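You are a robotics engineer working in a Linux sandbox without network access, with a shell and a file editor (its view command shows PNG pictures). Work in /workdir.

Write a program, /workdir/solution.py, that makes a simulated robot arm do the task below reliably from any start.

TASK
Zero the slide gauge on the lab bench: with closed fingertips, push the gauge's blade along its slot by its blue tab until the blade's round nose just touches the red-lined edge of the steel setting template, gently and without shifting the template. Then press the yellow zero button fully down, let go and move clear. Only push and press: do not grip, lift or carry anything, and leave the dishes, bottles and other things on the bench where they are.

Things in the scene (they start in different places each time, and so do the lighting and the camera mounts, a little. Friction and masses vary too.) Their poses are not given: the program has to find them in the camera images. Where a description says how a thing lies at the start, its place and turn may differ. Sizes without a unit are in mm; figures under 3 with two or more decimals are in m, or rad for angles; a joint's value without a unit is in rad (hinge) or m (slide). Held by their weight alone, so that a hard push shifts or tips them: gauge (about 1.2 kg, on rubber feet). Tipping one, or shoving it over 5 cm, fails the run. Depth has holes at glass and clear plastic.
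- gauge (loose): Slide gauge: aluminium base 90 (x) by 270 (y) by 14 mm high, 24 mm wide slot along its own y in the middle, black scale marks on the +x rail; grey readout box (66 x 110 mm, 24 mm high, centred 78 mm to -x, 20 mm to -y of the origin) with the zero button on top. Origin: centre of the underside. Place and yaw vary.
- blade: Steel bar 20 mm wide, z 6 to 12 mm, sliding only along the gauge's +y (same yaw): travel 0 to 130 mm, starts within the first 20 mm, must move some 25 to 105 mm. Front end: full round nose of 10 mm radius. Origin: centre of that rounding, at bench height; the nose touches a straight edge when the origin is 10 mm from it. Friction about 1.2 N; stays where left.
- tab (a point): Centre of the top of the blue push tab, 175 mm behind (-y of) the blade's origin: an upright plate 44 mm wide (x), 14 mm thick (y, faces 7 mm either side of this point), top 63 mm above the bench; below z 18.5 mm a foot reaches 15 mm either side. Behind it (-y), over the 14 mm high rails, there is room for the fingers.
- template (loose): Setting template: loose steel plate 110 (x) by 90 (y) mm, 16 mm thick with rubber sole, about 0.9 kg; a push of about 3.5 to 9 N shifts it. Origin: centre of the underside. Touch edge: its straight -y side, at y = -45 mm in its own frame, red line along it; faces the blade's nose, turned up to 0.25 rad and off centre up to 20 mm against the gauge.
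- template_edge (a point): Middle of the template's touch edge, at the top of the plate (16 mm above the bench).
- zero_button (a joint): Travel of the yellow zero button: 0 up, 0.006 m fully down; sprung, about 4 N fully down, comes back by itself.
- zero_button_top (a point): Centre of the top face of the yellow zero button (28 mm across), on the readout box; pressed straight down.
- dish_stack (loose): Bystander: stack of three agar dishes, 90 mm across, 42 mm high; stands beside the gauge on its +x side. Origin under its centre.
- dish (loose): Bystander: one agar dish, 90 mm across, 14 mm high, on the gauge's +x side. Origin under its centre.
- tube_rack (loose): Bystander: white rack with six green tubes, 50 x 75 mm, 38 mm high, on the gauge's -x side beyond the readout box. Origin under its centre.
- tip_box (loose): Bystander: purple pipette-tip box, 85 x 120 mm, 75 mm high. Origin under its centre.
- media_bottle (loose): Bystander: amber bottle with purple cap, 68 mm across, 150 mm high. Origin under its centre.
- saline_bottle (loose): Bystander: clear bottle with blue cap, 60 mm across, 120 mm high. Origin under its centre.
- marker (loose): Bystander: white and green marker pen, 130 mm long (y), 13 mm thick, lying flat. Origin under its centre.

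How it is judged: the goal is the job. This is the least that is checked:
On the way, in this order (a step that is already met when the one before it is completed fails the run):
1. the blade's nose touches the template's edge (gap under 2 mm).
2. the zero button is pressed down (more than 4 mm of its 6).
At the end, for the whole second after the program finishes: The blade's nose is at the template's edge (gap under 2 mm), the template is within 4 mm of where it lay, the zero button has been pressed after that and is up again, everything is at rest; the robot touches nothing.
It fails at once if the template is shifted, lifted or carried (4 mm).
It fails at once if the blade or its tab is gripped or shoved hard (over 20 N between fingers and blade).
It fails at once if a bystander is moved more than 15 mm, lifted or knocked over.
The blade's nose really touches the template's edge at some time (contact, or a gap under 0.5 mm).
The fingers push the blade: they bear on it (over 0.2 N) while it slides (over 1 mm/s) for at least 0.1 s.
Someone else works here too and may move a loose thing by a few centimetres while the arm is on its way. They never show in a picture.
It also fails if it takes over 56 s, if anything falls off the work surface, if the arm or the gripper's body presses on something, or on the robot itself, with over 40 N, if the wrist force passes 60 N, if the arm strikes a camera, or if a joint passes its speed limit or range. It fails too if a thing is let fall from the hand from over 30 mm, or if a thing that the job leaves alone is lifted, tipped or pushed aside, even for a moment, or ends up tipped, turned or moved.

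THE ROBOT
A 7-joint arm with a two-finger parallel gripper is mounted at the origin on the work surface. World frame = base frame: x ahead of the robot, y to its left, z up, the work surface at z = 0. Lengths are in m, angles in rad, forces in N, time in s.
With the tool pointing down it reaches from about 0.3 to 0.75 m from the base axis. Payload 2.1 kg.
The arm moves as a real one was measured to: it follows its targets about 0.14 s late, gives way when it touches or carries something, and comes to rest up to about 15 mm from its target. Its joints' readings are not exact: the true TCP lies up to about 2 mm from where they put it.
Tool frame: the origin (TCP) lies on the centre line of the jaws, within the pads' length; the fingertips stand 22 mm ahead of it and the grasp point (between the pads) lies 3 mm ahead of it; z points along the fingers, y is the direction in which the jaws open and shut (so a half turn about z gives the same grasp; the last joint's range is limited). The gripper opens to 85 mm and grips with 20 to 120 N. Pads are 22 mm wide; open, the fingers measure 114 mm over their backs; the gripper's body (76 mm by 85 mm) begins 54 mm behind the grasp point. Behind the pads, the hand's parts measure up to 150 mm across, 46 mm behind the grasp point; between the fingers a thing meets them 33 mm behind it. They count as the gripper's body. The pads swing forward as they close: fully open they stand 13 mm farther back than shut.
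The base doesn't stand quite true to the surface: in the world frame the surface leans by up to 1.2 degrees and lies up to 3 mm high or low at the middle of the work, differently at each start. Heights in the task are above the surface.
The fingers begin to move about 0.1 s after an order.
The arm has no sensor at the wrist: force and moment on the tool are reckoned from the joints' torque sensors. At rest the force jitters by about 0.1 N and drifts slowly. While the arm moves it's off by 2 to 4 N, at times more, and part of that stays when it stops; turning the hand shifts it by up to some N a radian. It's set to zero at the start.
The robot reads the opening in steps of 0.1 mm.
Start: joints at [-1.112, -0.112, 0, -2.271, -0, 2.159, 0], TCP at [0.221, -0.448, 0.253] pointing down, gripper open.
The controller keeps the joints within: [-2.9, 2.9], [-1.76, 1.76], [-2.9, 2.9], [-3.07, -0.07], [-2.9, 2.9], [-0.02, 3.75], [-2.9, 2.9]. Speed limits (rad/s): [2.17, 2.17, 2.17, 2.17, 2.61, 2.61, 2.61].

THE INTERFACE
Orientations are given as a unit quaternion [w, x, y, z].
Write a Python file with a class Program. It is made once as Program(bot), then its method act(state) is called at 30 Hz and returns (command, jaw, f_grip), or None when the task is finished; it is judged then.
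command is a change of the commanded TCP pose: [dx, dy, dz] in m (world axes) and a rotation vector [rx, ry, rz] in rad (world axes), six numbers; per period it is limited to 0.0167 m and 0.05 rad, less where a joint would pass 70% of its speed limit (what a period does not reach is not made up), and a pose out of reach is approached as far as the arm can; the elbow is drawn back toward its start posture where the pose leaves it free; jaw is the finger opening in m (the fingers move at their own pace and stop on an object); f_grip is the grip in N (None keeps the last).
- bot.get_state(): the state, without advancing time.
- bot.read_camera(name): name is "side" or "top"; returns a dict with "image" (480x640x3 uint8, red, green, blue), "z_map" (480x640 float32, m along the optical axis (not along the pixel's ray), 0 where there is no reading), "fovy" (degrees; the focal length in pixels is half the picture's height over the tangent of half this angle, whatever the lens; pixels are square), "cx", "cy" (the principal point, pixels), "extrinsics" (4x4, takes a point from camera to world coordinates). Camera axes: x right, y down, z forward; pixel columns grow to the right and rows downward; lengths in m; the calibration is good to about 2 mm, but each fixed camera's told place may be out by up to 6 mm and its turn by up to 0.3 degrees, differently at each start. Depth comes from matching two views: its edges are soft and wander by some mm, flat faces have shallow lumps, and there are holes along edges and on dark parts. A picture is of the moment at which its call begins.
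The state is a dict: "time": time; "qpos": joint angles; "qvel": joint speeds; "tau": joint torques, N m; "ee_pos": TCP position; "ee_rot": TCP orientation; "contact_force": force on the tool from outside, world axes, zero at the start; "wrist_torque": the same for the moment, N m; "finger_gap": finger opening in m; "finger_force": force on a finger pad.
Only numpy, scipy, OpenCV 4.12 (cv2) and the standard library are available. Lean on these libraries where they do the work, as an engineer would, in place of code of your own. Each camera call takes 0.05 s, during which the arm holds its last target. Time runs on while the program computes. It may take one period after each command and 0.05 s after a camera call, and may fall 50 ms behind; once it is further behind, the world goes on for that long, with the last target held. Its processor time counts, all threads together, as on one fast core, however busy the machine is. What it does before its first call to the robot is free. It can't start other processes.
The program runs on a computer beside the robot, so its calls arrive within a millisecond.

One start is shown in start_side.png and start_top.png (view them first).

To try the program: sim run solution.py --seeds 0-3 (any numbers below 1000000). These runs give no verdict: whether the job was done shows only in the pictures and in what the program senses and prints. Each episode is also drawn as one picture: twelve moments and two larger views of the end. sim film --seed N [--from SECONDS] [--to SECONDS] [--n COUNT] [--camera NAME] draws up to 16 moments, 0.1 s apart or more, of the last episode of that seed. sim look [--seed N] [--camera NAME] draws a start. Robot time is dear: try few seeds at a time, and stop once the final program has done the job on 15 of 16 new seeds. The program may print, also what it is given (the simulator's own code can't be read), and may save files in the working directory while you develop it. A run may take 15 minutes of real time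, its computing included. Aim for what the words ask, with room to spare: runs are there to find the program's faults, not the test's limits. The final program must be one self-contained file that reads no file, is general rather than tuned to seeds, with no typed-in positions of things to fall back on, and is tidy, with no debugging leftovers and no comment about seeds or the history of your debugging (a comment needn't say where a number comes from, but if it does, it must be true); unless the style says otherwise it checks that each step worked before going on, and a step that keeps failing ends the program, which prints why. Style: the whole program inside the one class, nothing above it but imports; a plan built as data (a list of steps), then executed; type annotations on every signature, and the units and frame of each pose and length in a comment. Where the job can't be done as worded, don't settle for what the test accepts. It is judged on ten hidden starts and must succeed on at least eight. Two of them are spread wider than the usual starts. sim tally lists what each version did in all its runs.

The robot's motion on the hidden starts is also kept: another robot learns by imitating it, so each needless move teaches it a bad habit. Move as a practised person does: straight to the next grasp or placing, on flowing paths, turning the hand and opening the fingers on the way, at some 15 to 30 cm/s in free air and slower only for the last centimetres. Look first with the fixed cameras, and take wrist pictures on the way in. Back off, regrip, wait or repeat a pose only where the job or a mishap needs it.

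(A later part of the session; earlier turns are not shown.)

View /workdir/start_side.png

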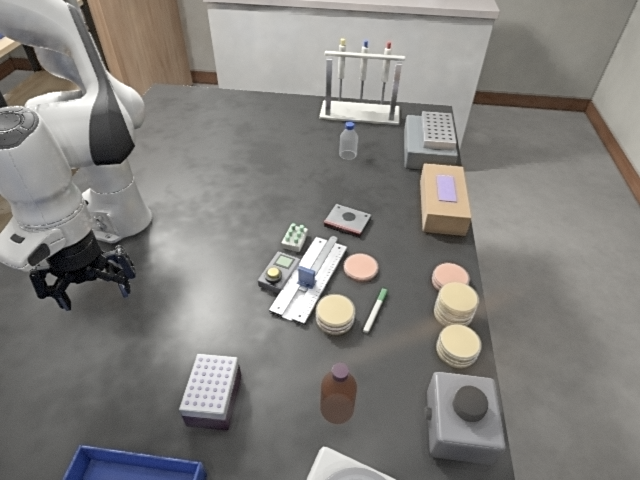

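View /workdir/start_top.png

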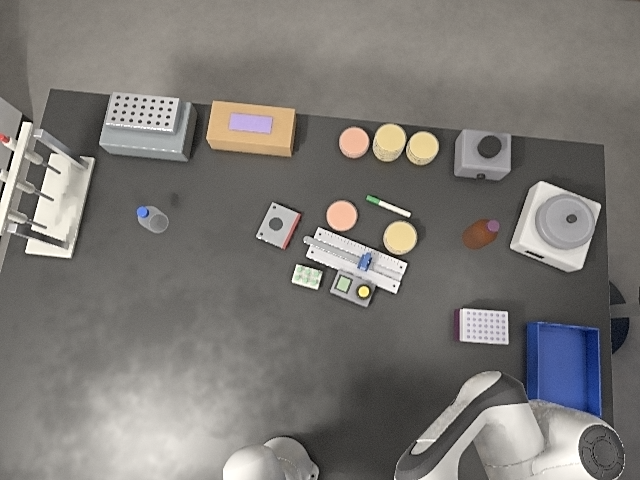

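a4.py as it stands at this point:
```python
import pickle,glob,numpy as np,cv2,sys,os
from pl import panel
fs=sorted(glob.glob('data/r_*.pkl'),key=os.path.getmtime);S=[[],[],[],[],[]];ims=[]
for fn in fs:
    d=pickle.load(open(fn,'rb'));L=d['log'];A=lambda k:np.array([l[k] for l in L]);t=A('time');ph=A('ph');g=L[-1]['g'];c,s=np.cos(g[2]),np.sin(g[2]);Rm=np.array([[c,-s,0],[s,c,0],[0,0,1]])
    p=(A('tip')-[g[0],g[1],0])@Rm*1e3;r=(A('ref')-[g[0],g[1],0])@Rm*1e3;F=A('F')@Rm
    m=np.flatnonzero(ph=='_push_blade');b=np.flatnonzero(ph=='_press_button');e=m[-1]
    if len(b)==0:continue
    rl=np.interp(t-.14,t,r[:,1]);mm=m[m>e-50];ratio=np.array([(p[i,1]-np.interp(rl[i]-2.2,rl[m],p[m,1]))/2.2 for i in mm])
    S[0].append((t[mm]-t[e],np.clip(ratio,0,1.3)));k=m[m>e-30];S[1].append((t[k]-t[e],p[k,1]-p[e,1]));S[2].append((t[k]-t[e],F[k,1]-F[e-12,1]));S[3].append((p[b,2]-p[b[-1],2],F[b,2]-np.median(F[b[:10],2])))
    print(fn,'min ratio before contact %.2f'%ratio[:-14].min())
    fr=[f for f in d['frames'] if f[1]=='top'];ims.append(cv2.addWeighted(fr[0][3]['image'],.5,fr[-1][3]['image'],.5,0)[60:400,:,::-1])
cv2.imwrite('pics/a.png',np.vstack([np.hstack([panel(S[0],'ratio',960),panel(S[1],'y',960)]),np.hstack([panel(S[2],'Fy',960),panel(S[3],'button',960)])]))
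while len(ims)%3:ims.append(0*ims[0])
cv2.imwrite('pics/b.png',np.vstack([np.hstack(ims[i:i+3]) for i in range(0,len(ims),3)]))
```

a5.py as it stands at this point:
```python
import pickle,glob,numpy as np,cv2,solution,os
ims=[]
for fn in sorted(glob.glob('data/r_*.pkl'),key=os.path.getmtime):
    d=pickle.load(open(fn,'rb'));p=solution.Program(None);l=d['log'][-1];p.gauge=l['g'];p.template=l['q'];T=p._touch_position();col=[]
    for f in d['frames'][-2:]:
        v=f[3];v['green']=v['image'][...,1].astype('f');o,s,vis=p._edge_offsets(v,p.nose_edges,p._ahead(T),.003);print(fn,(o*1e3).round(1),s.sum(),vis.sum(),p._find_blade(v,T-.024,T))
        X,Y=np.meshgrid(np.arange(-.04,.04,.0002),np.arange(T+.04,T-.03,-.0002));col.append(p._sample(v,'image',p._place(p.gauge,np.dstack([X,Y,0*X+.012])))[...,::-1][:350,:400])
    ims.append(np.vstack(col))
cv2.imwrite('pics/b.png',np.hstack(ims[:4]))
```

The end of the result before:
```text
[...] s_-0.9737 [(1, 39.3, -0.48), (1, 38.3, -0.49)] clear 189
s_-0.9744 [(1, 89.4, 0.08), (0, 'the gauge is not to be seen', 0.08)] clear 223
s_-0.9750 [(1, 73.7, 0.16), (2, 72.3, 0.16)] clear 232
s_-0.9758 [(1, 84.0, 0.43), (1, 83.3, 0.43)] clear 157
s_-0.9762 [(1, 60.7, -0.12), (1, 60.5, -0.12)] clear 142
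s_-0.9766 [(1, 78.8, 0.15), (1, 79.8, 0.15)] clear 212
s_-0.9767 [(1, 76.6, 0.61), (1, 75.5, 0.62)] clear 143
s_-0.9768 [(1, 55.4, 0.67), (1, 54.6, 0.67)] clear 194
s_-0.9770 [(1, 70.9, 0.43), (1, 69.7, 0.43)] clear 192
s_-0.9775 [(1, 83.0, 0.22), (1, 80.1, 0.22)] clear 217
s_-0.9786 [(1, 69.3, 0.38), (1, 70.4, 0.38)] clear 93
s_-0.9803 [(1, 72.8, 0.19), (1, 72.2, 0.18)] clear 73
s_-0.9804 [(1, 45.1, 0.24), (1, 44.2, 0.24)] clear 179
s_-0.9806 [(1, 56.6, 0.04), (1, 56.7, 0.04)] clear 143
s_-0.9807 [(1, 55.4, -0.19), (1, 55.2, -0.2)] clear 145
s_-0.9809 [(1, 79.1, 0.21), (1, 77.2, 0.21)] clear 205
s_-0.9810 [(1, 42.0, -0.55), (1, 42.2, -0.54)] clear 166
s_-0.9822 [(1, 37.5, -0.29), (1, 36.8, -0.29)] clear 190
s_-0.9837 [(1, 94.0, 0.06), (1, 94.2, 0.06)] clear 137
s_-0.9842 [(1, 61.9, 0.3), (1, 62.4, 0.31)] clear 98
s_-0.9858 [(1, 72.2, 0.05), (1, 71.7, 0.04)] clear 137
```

```bash
cd /workdir; cat > f_tail.py <<'E'

Dev=Program
class Program(Dev):
    n=0;m=0
    def _find_blade(s,v,a,b):
        return None if s.ph=='_push_blade' and s.m==0 else super()._find_blade(v,a,b)
    def _press_button(s):
        r=yield from super()._press_button();s.n+=1;return 'forced' if s.n==1 else r
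    def _move_clear(s):
        r=yield from super()._move_clear();s.m+=1;print(s.state['time'],s.finding,s.template);return 'forced' if s.m==1 else r
E
rm data/r_*; cat solution.py dev_tail.py f_tail.py > f.py; sim run f.py --seeds 31
```

```text
seed 31: ran (25.28 s, 0.12 s of it while the program computed)
  peaks (forces smoothed over 0.04 s; joint_speed as a share of its limit): {'wrist_N': 12.51, 'joint_speed': 0.38}
  printed:
    Could not press the button: forced. Trying again.
    15.3 the gap reads 0.5 mm, the template shifted 0.0 mm [ 0.60624282  0.03499214 -0.19269946]
    Could not let go and move clear: forced. Trying again.
    23.9333 the gap reads 0.4 mm, the template shifted 0.0 mm [ 0.6062513   0.03497738 -0.19320201]
    Gauge zeroed: the gap reads 0.4 mm, the template shifted 0.0 mm.
    key -0.429
seed 31 drawn, picture: /workdir/pics/film_57_31.png
1 run
```

```bash
cd /workdir; sim run solution.py --seeds 1000-1007 | grep -v printed: | sed 's/peaks.*limit)//'
```

```text
seed 1000: ran (11.64 s, 0.09 s of it while the program computed)
  : {'wrist_N': 10.86, 'joint_speed': 0.28}
    Gauge zeroed: the gap reads 0.2 mm, the template shifted 0.0 mm.
seed 1001: ran (11.46 s, 0.14 s of it while the program computed)
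  : {'wrist_N': 8.66, 'joint_speed': 0.49}
    Gauge zeroed: the gap reads 0.9 mm, the template shifted 0.1 mm.
seed 1002: ran (10.97 s)
  : {'wrist_N': 11.18, 'joint_speed': 0.28}
    Gauge zeroed: the gap reads 0.7 mm, the template shifted 0.1 mm.
seed 1003: ran (10.57 s, 0.05 s of it while the program computed)
  : {'wrist_N': 11.58, 'joint_speed': 0.27}
    Gauge zeroed: the gap reads 0.3 mm, the template shifted 0.0 mm.
seed 1004: ran (10.33 s)
  : {'wrist_N': 12.42, 'joint_speed': 0.3}
    Gauge zeroed: the gap reads 1.0 mm, the template shifted 0.0 mm.
seed 1005: ran (11.05 s)
  : {'wrist_N': 11.12, 'joint_speed': 0.29}
    Gauge zeroed: the gap reads -1.0 mm, the template shifted 0.8 mm.
seed 1006: ran (11.0 s)
  : {'wrist_N': 12.91, 'joint_speed': 0.37}
    Gauge zeroed: the gap reads 0.8 mm, the template shifted 0.0 mm.
seed 1007: ran (11.72 s, 0.06 s of it while the program computed)
  : {'wrist_N': 12.99, 'joint_speed': 0.3}
    Gauge zeroed: the gap reads 0.0 mm, the template shifted 0.0 mm.
seed 1000 drawn, picture: /workdir/pics/film_65_1000.png
seed 1001 drawn, picture: /workdir/pics/film_65_1001.png
seed 1002 drawn, picture: /workdir/pics/film_65_1002.png
seed 1003 drawn, picture: /workdir/pics/film_65_1003.png
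seed 1004 drawn, picture: /workdir/pics/film_65_1004.png
seed 1005 drawn, picture: /workdir/pics/film_65_1005.png
seed 1006 drawn, picture: /workdir/pics/film_65_1006.png
seed 1007 drawn, picture: /workdir/pics/film_65_1007.png
8 run
```

```bash
cd /workdir; rm -f data/r_*; cat solution.py dev_tail.py > dev.py; sim run dev.py --seeds 1005 | grep Gauge; python3 a3.py; python3 a4.py; python3 - <<'E'
import pickle,glob,numpy as np,solution,cv2
d=pickle.load(open(glob.glob('data/r_*')[0],'rb'));q0=d['log'][0]['q'];p=solution.Program(None);ims=[]
for f in d['frames']:
    if f[1]!='top':continue
    v=f[3];v['green']=v['image'][...,1].astype('f');print(round(f[0],2),f[2],((p._refine(v,p.template_edges,q0)-q0)*1e3).round(2))
    X,Y=np.meshgrid(np.arange(-.07,.07,.0004),np.arange(.06,-.08,-.0004));ims.append(p._sample(v,'image',p._place(q0,np.dstack([X,Y,0*X+.016])))[...,::-1])
cv2.imwrite('pics/b.png',np.hstack([ims[0]]+ims[-4:]))
E
```

View /workdir/pics/b.png

View /workdir/pics/a.png

```text
    Gauge zeroed: the gap reads -1.0 mm, the template shifted 0.8 mm.
-0.110 T9.7 push 2.6 predgap -0.3 t2b -2.3 dF 1.7 gaps [29.2, 15.9, -0.1, -1.0] miss 0 tplshift 0.79 moved q 1 g 0 lane [-7. 39.] btn [0.3 0.  1.5] spring 2.6 q7 1.54
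data/r_-0.110.pkl min ratio before contact 0.52
0.03 _survey [ 0.    0.   -0.12]
1.67 _reach_tab [ -0.79  -0.28 -18.41]
1.98 _reach_tab [ -0.79  -0.28 -18.57]
2.3 _reach_tab [ -0.8   -0.28 -18.52]
2.62 _reach_tab [ -0.79  -0.27 -18.6 ]
2.93 _reach_tab [ -0.8   -0.28 -18.49]
3.25 _push_blade [ -0.79  -0.28 -18.49]
3.57 _push_blade [ -0.79  -0.28 -18.34]
3.88 _push_blade [ -0.79  -0.28 -18.51]
4.2 _push_blade [ -0.79  -0.28 -18.47]
5.72 _push_blade [ -0.78  -0.28 -18.48]
9.7 _move_clear [-0.04  0.02 -0.54]
```

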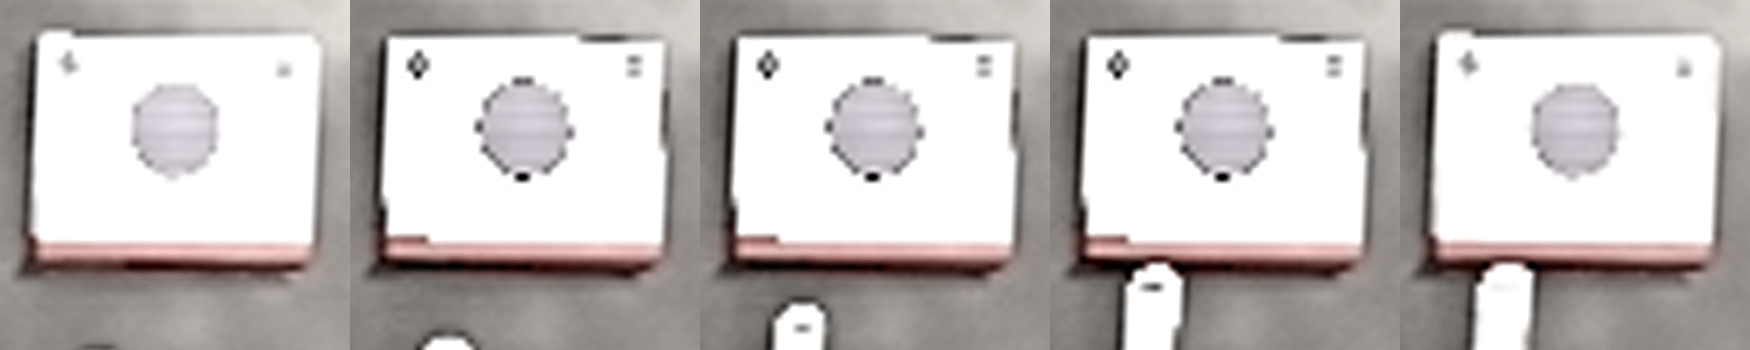

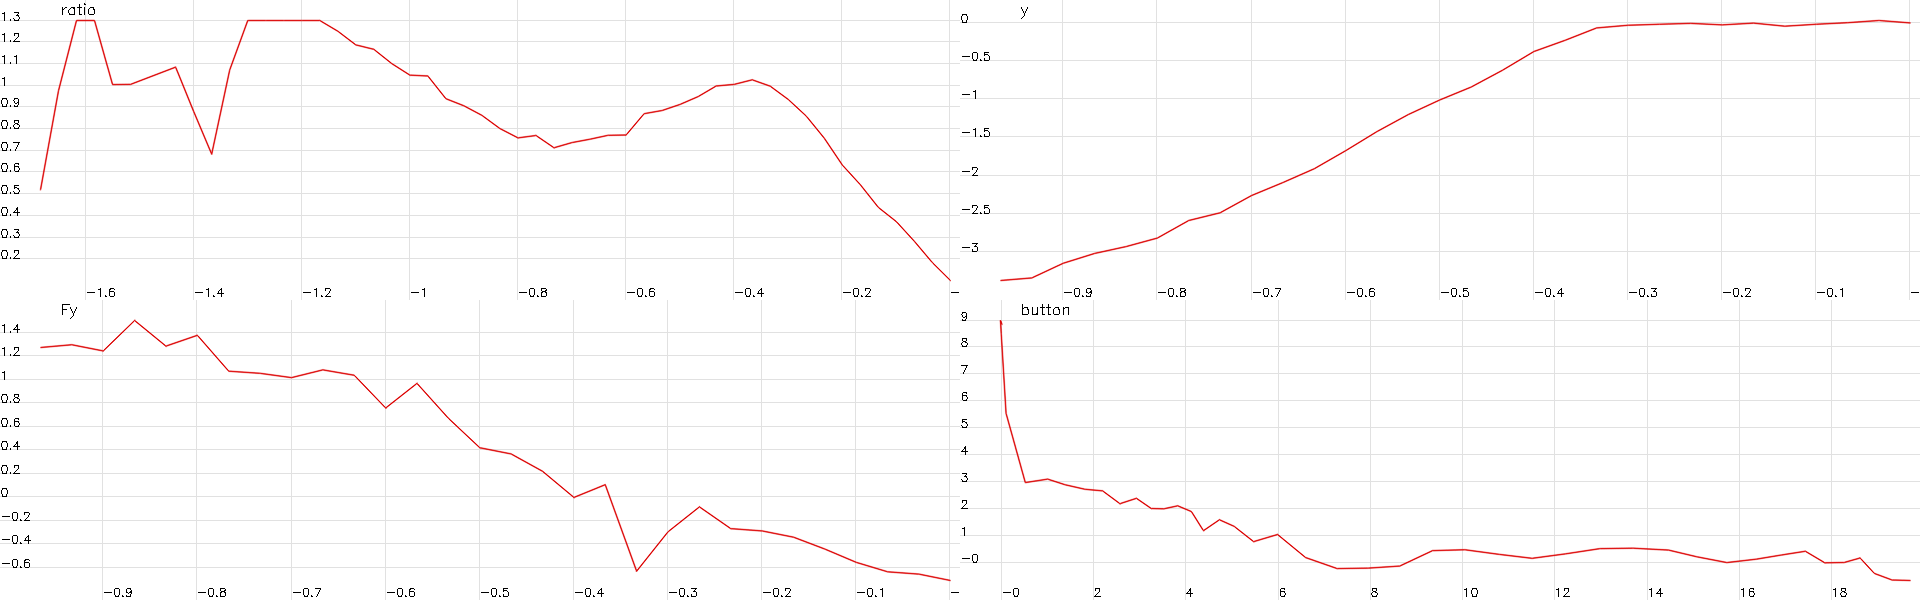

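```bash
cd /workdir; sim run solution.py --seeds 1008-1015 | grep -v printed: | sed 's/peaks.*limit)//'; sim tally | tail -20
```

```text
seed 1008: ran (11.05 s, 0.08 s of it while the program computed)
  : {'wrist_N': 11.31, 'joint_speed': 0.28}
    Gauge zeroed: the gap reads 0.8 mm, the template shifted 0.0 mm.
seed 1009: ran (11.52 s, 0.06 s of it while the program computed)
  : {'wrist_N': 10.48, 'joint_speed': 0.25}
    Gauge zeroed: the gap reads -0.4 mm, the template shifted 0.0 mm.
seed 1010: ran (11.43 s, 0.07 s of it while the program computed)
  : {'wrist_N': 9.98, 'joint_speed': 0.27}
    Gauge zeroed: the gap reads 0.9 mm, the template shifted 0.1 mm.
seed 1011: ran (11.22 s, 0.12 s of it while the program computed)
  : {'wrist_N': 12.09, 'joint_speed': 0.38}
    Gauge zeroed: the gap reads 1.3 mm, the template shifted 0.0 mm.
seed 1012: ran (11.5 s)
  : {'wrist_N': 10.76, 'joint_speed': 0.26}
    Gauge zeroed: the gap reads 1.2 mm, the template shifted 0.1 mm.
seed 1013: ran (11.17 s)
  : {'wrist_N': 8.9, 'joint_speed': 0.41}
    Gauge zeroed: the gap reads -0.1 mm, the template shifted 0.0 mm.
seed 1014: ran (11.82 s)
  : {'wrist_N': 10.77, 'joint_speed': 0.26}
    Gauge zeroed: the gap reads 1.1 mm, the template shifted 0.1 mm.
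seed 1015: ran (11.69 s, 0.09 s of it while the program computed)
  : {'wrist_N': 11.22, 'joint_speed': 0.3}
    Gauge zeroed: the gap reads 1.3 mm, the template shifted 0.0 mm.
seed 1008 drawn, picture: /workdir/pics/film_74_1008.png
seed 1009 drawn, picture: /workdir/pics/film_74_1009.png
seed 1010 drawn, picture: /workdir/pics/film_74_1010.png
seed 1011 drawn, picture: /workdir/pics/film_74_1011.png
seed 1012 drawn, picture: /workdir/pics/film_74_1012.png
seed 1013 drawn, picture: /workdir/pics/film_74_1013.png
seed 1014 drawn, picture: /workdir/pics/film_74_1014.png
seed 1015 drawn, picture: /workdir/pics/film_74_1015.png
8 run
version 1, cap.py: 8 runs, on seeds 0-7; peak wrist force 0 N, highest fall 0 mm, largest shift of a thing to be left alone 0 mm
version 2, exp.py: 3 runs, on seeds 0-2; peak wrist force 15 N, highest fall 0 mm, largest shift of a thing to be left alone 9 mm
version 3, dev.py: 3 runs, on seeds 3-5; peak wrist force 12 N, highest fall 0 mm, largest shift of a thing to be left alone 0 mm
version 4, dev.py: 4 runs, on seeds 6-9; peak wrist force 12 N, highest fall 0 mm, largest shift of a thing to be left alone 0 mm
version 5, dist.py: 3 runs, on seeds 10-12; peak wrist force 14 N, highest fall 0 mm, largest shift of a thing to be left alone 0 mm
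version 6, sv.py: 30 runs, on seeds 20-49; peak wrist force 0 N, highest fall 0 mm, largest shift of a thing to be left alone 0 mm
version 7, dev.py: 5 runs, on seeds 25,27,41,43,45; peak wrist force 11 N, highest fall 0 mm, largest shift of a thing to be left alone 0 mm
version 8, f.py: 1 runs, on seeds 31; peak wrist force 12 N, highest fall 0 mm, largest shift of a thing to be left alone 0 mm
version 9, solution.py as it stands: 16 runs, on seeds 1000-1015; peak wrist force 13 N, highest fall 0 mm, largest shift of a thing to be left alone 0 mm
version 10, dev.py: 1 runs, on seeds 1005; peak wrist force 11 N, highest fall 0 mm, largest shift of a thing to be left alone 0 mm
```

```bash
cd /workdir; cp pics/film_74_1011.png pics/keep.png; rm -f data/r_*; sim run dev.py --seeds 1011,1015 | grep Gauge; python3 a3.py; python3 a4.py; python3 a5.py >/dev/null; python3 -c "
import cv2,numpy as np
a=cv2.imread('pics/a.png');b=cv2.imread('pics/b.png')[350:];cv2.imwrite('pics/c.png',np.vstack([a,np.pad(b,((0,0),(0,a.shape[1]-b.shape[1]),(0,0)))]))"; awk 'length>125' solution.py; grep -n -i -e seed -e debug -e pickle -e 'open(' solution.py
```

View /workdir/pics/c.png

View /workdir/pics/keep.png

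```text
    Gauge zeroed: the gap reads 1.2 mm, the template shifted 0.0 mm.
    Gauge zeroed: the gap reads 1.1 mm, the template shifted 0.0 mm.
-0.616 T9.8 push 3.0 predgap -0.2 t2b 1.0 dF 1.4 gaps [37.7, 17.8, 1.3, 1.2] miss 0 tplshift 0.01 moved q 0 g 0 lane [-7. 40.] btn [0.3 0.3 2.1] spring 4.4 q7 2.06
-0.261 T10.2 push 3.0 predgap -0.3 t2b 0.6 dF 1.7 gaps [33.9, 15.5, 1.1, 1.1] miss 0 tplshift 0.01 moved q 0 g 0 lane [-8. 40.] btn [ 0.2 -0.1 -0.9] spring 3.8 q7 1.80
data/r_-0.616.pkl min ratio before contact 0.62
data/r_-0.261.pkl min ratio before contact 0.62
```

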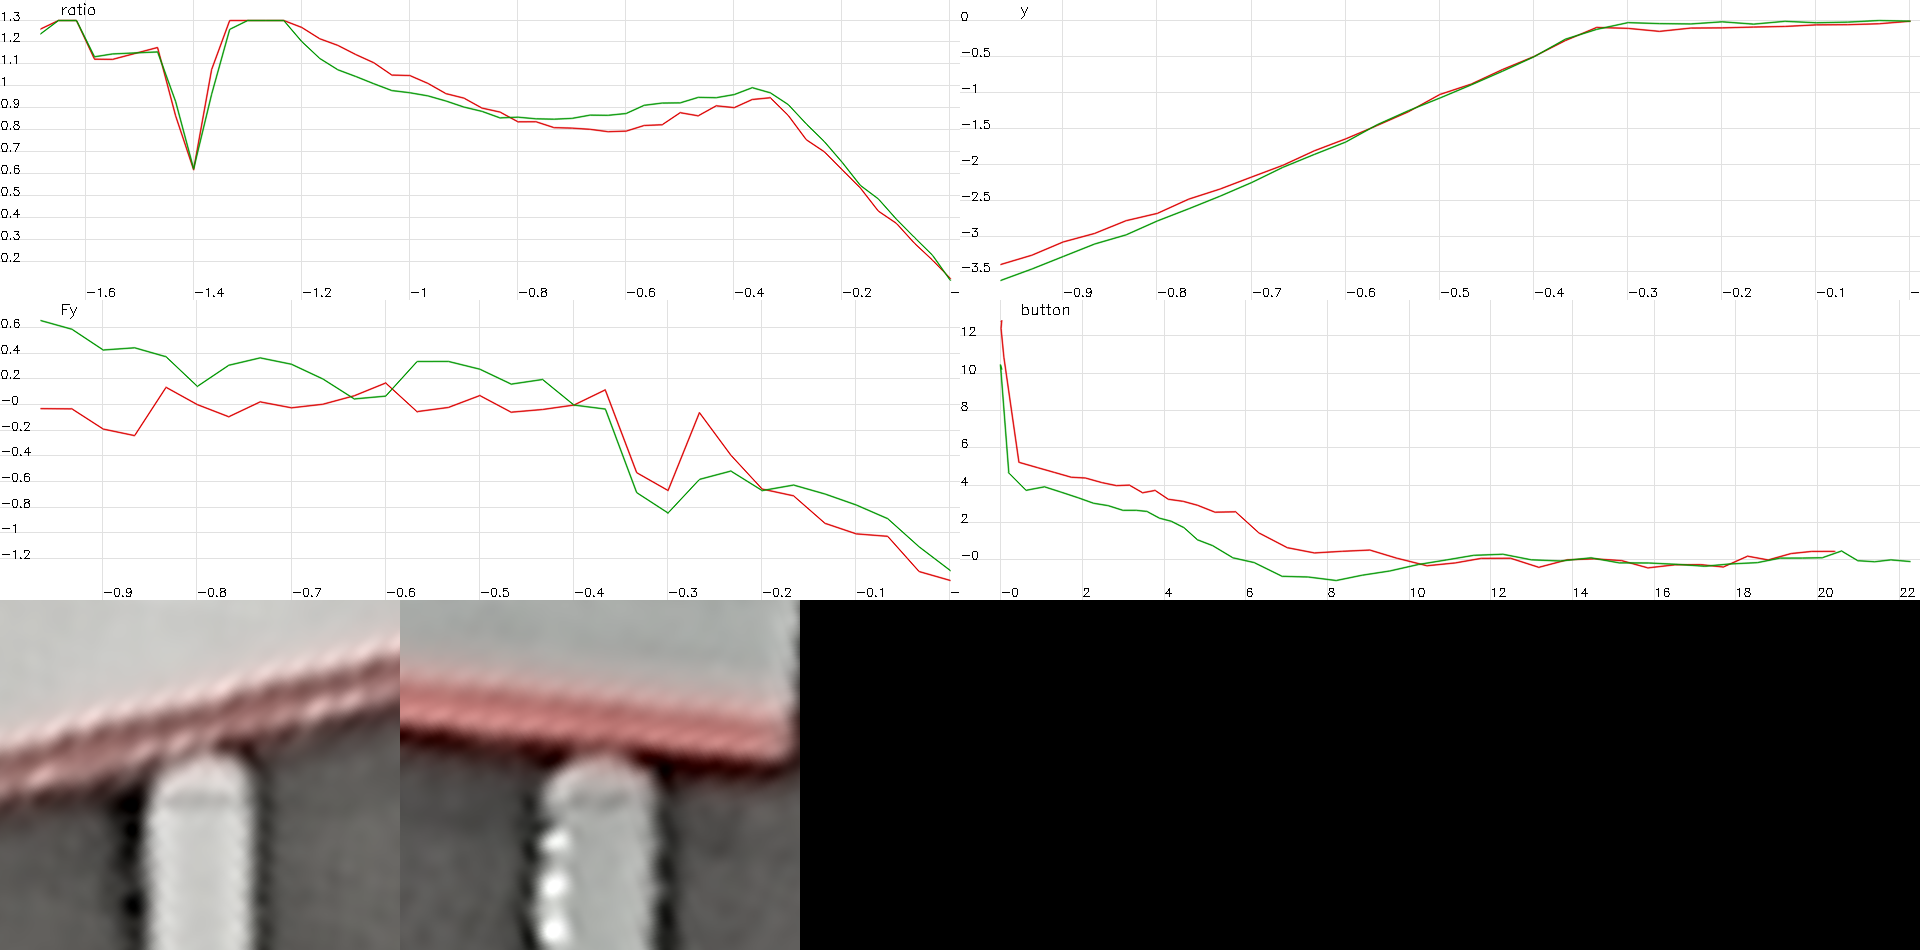

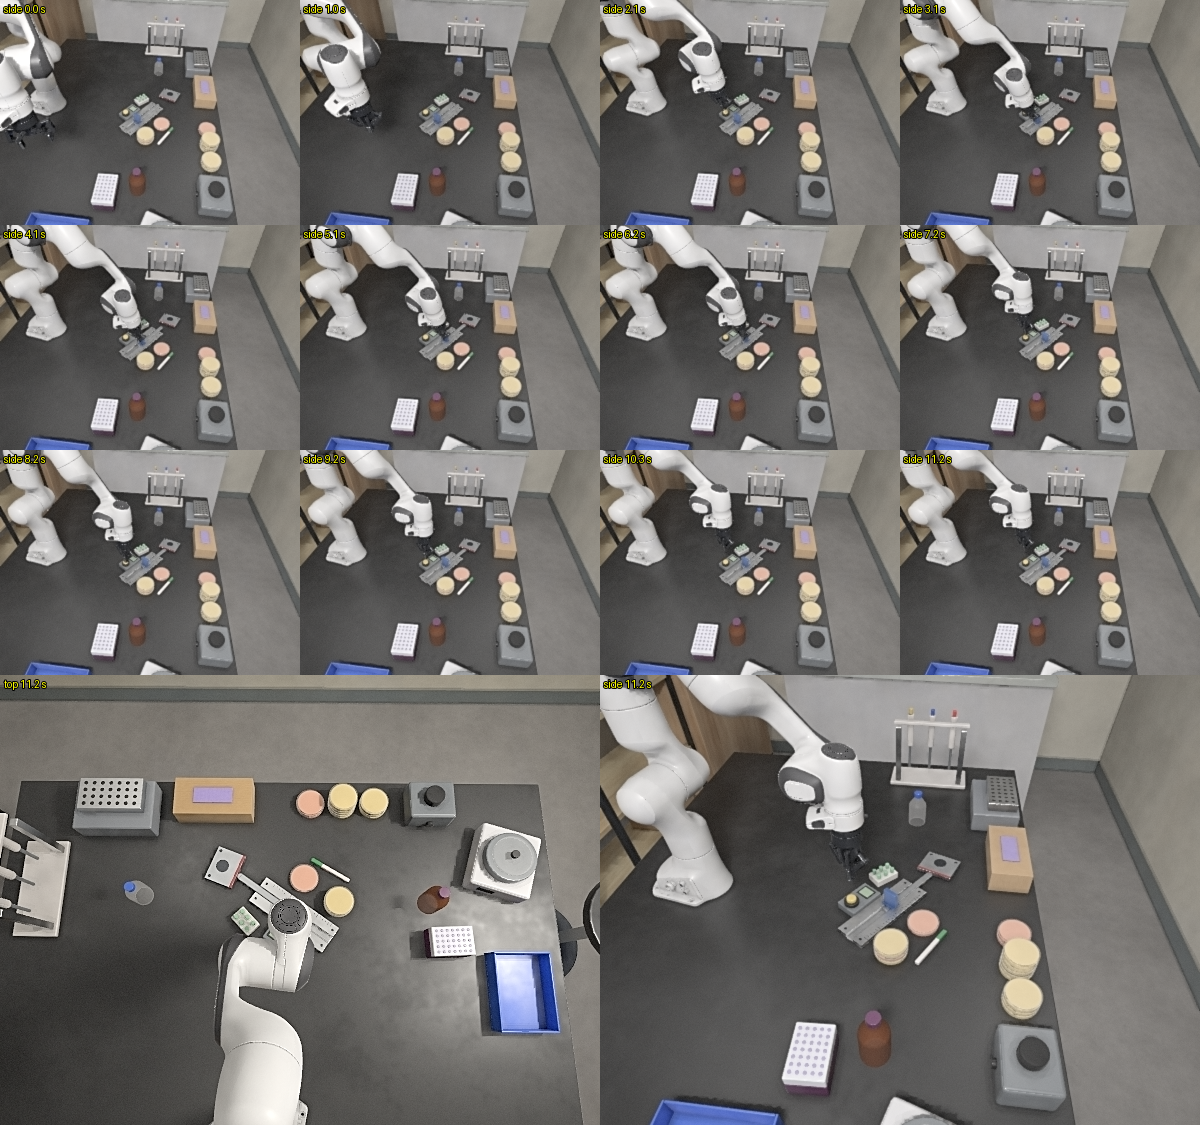

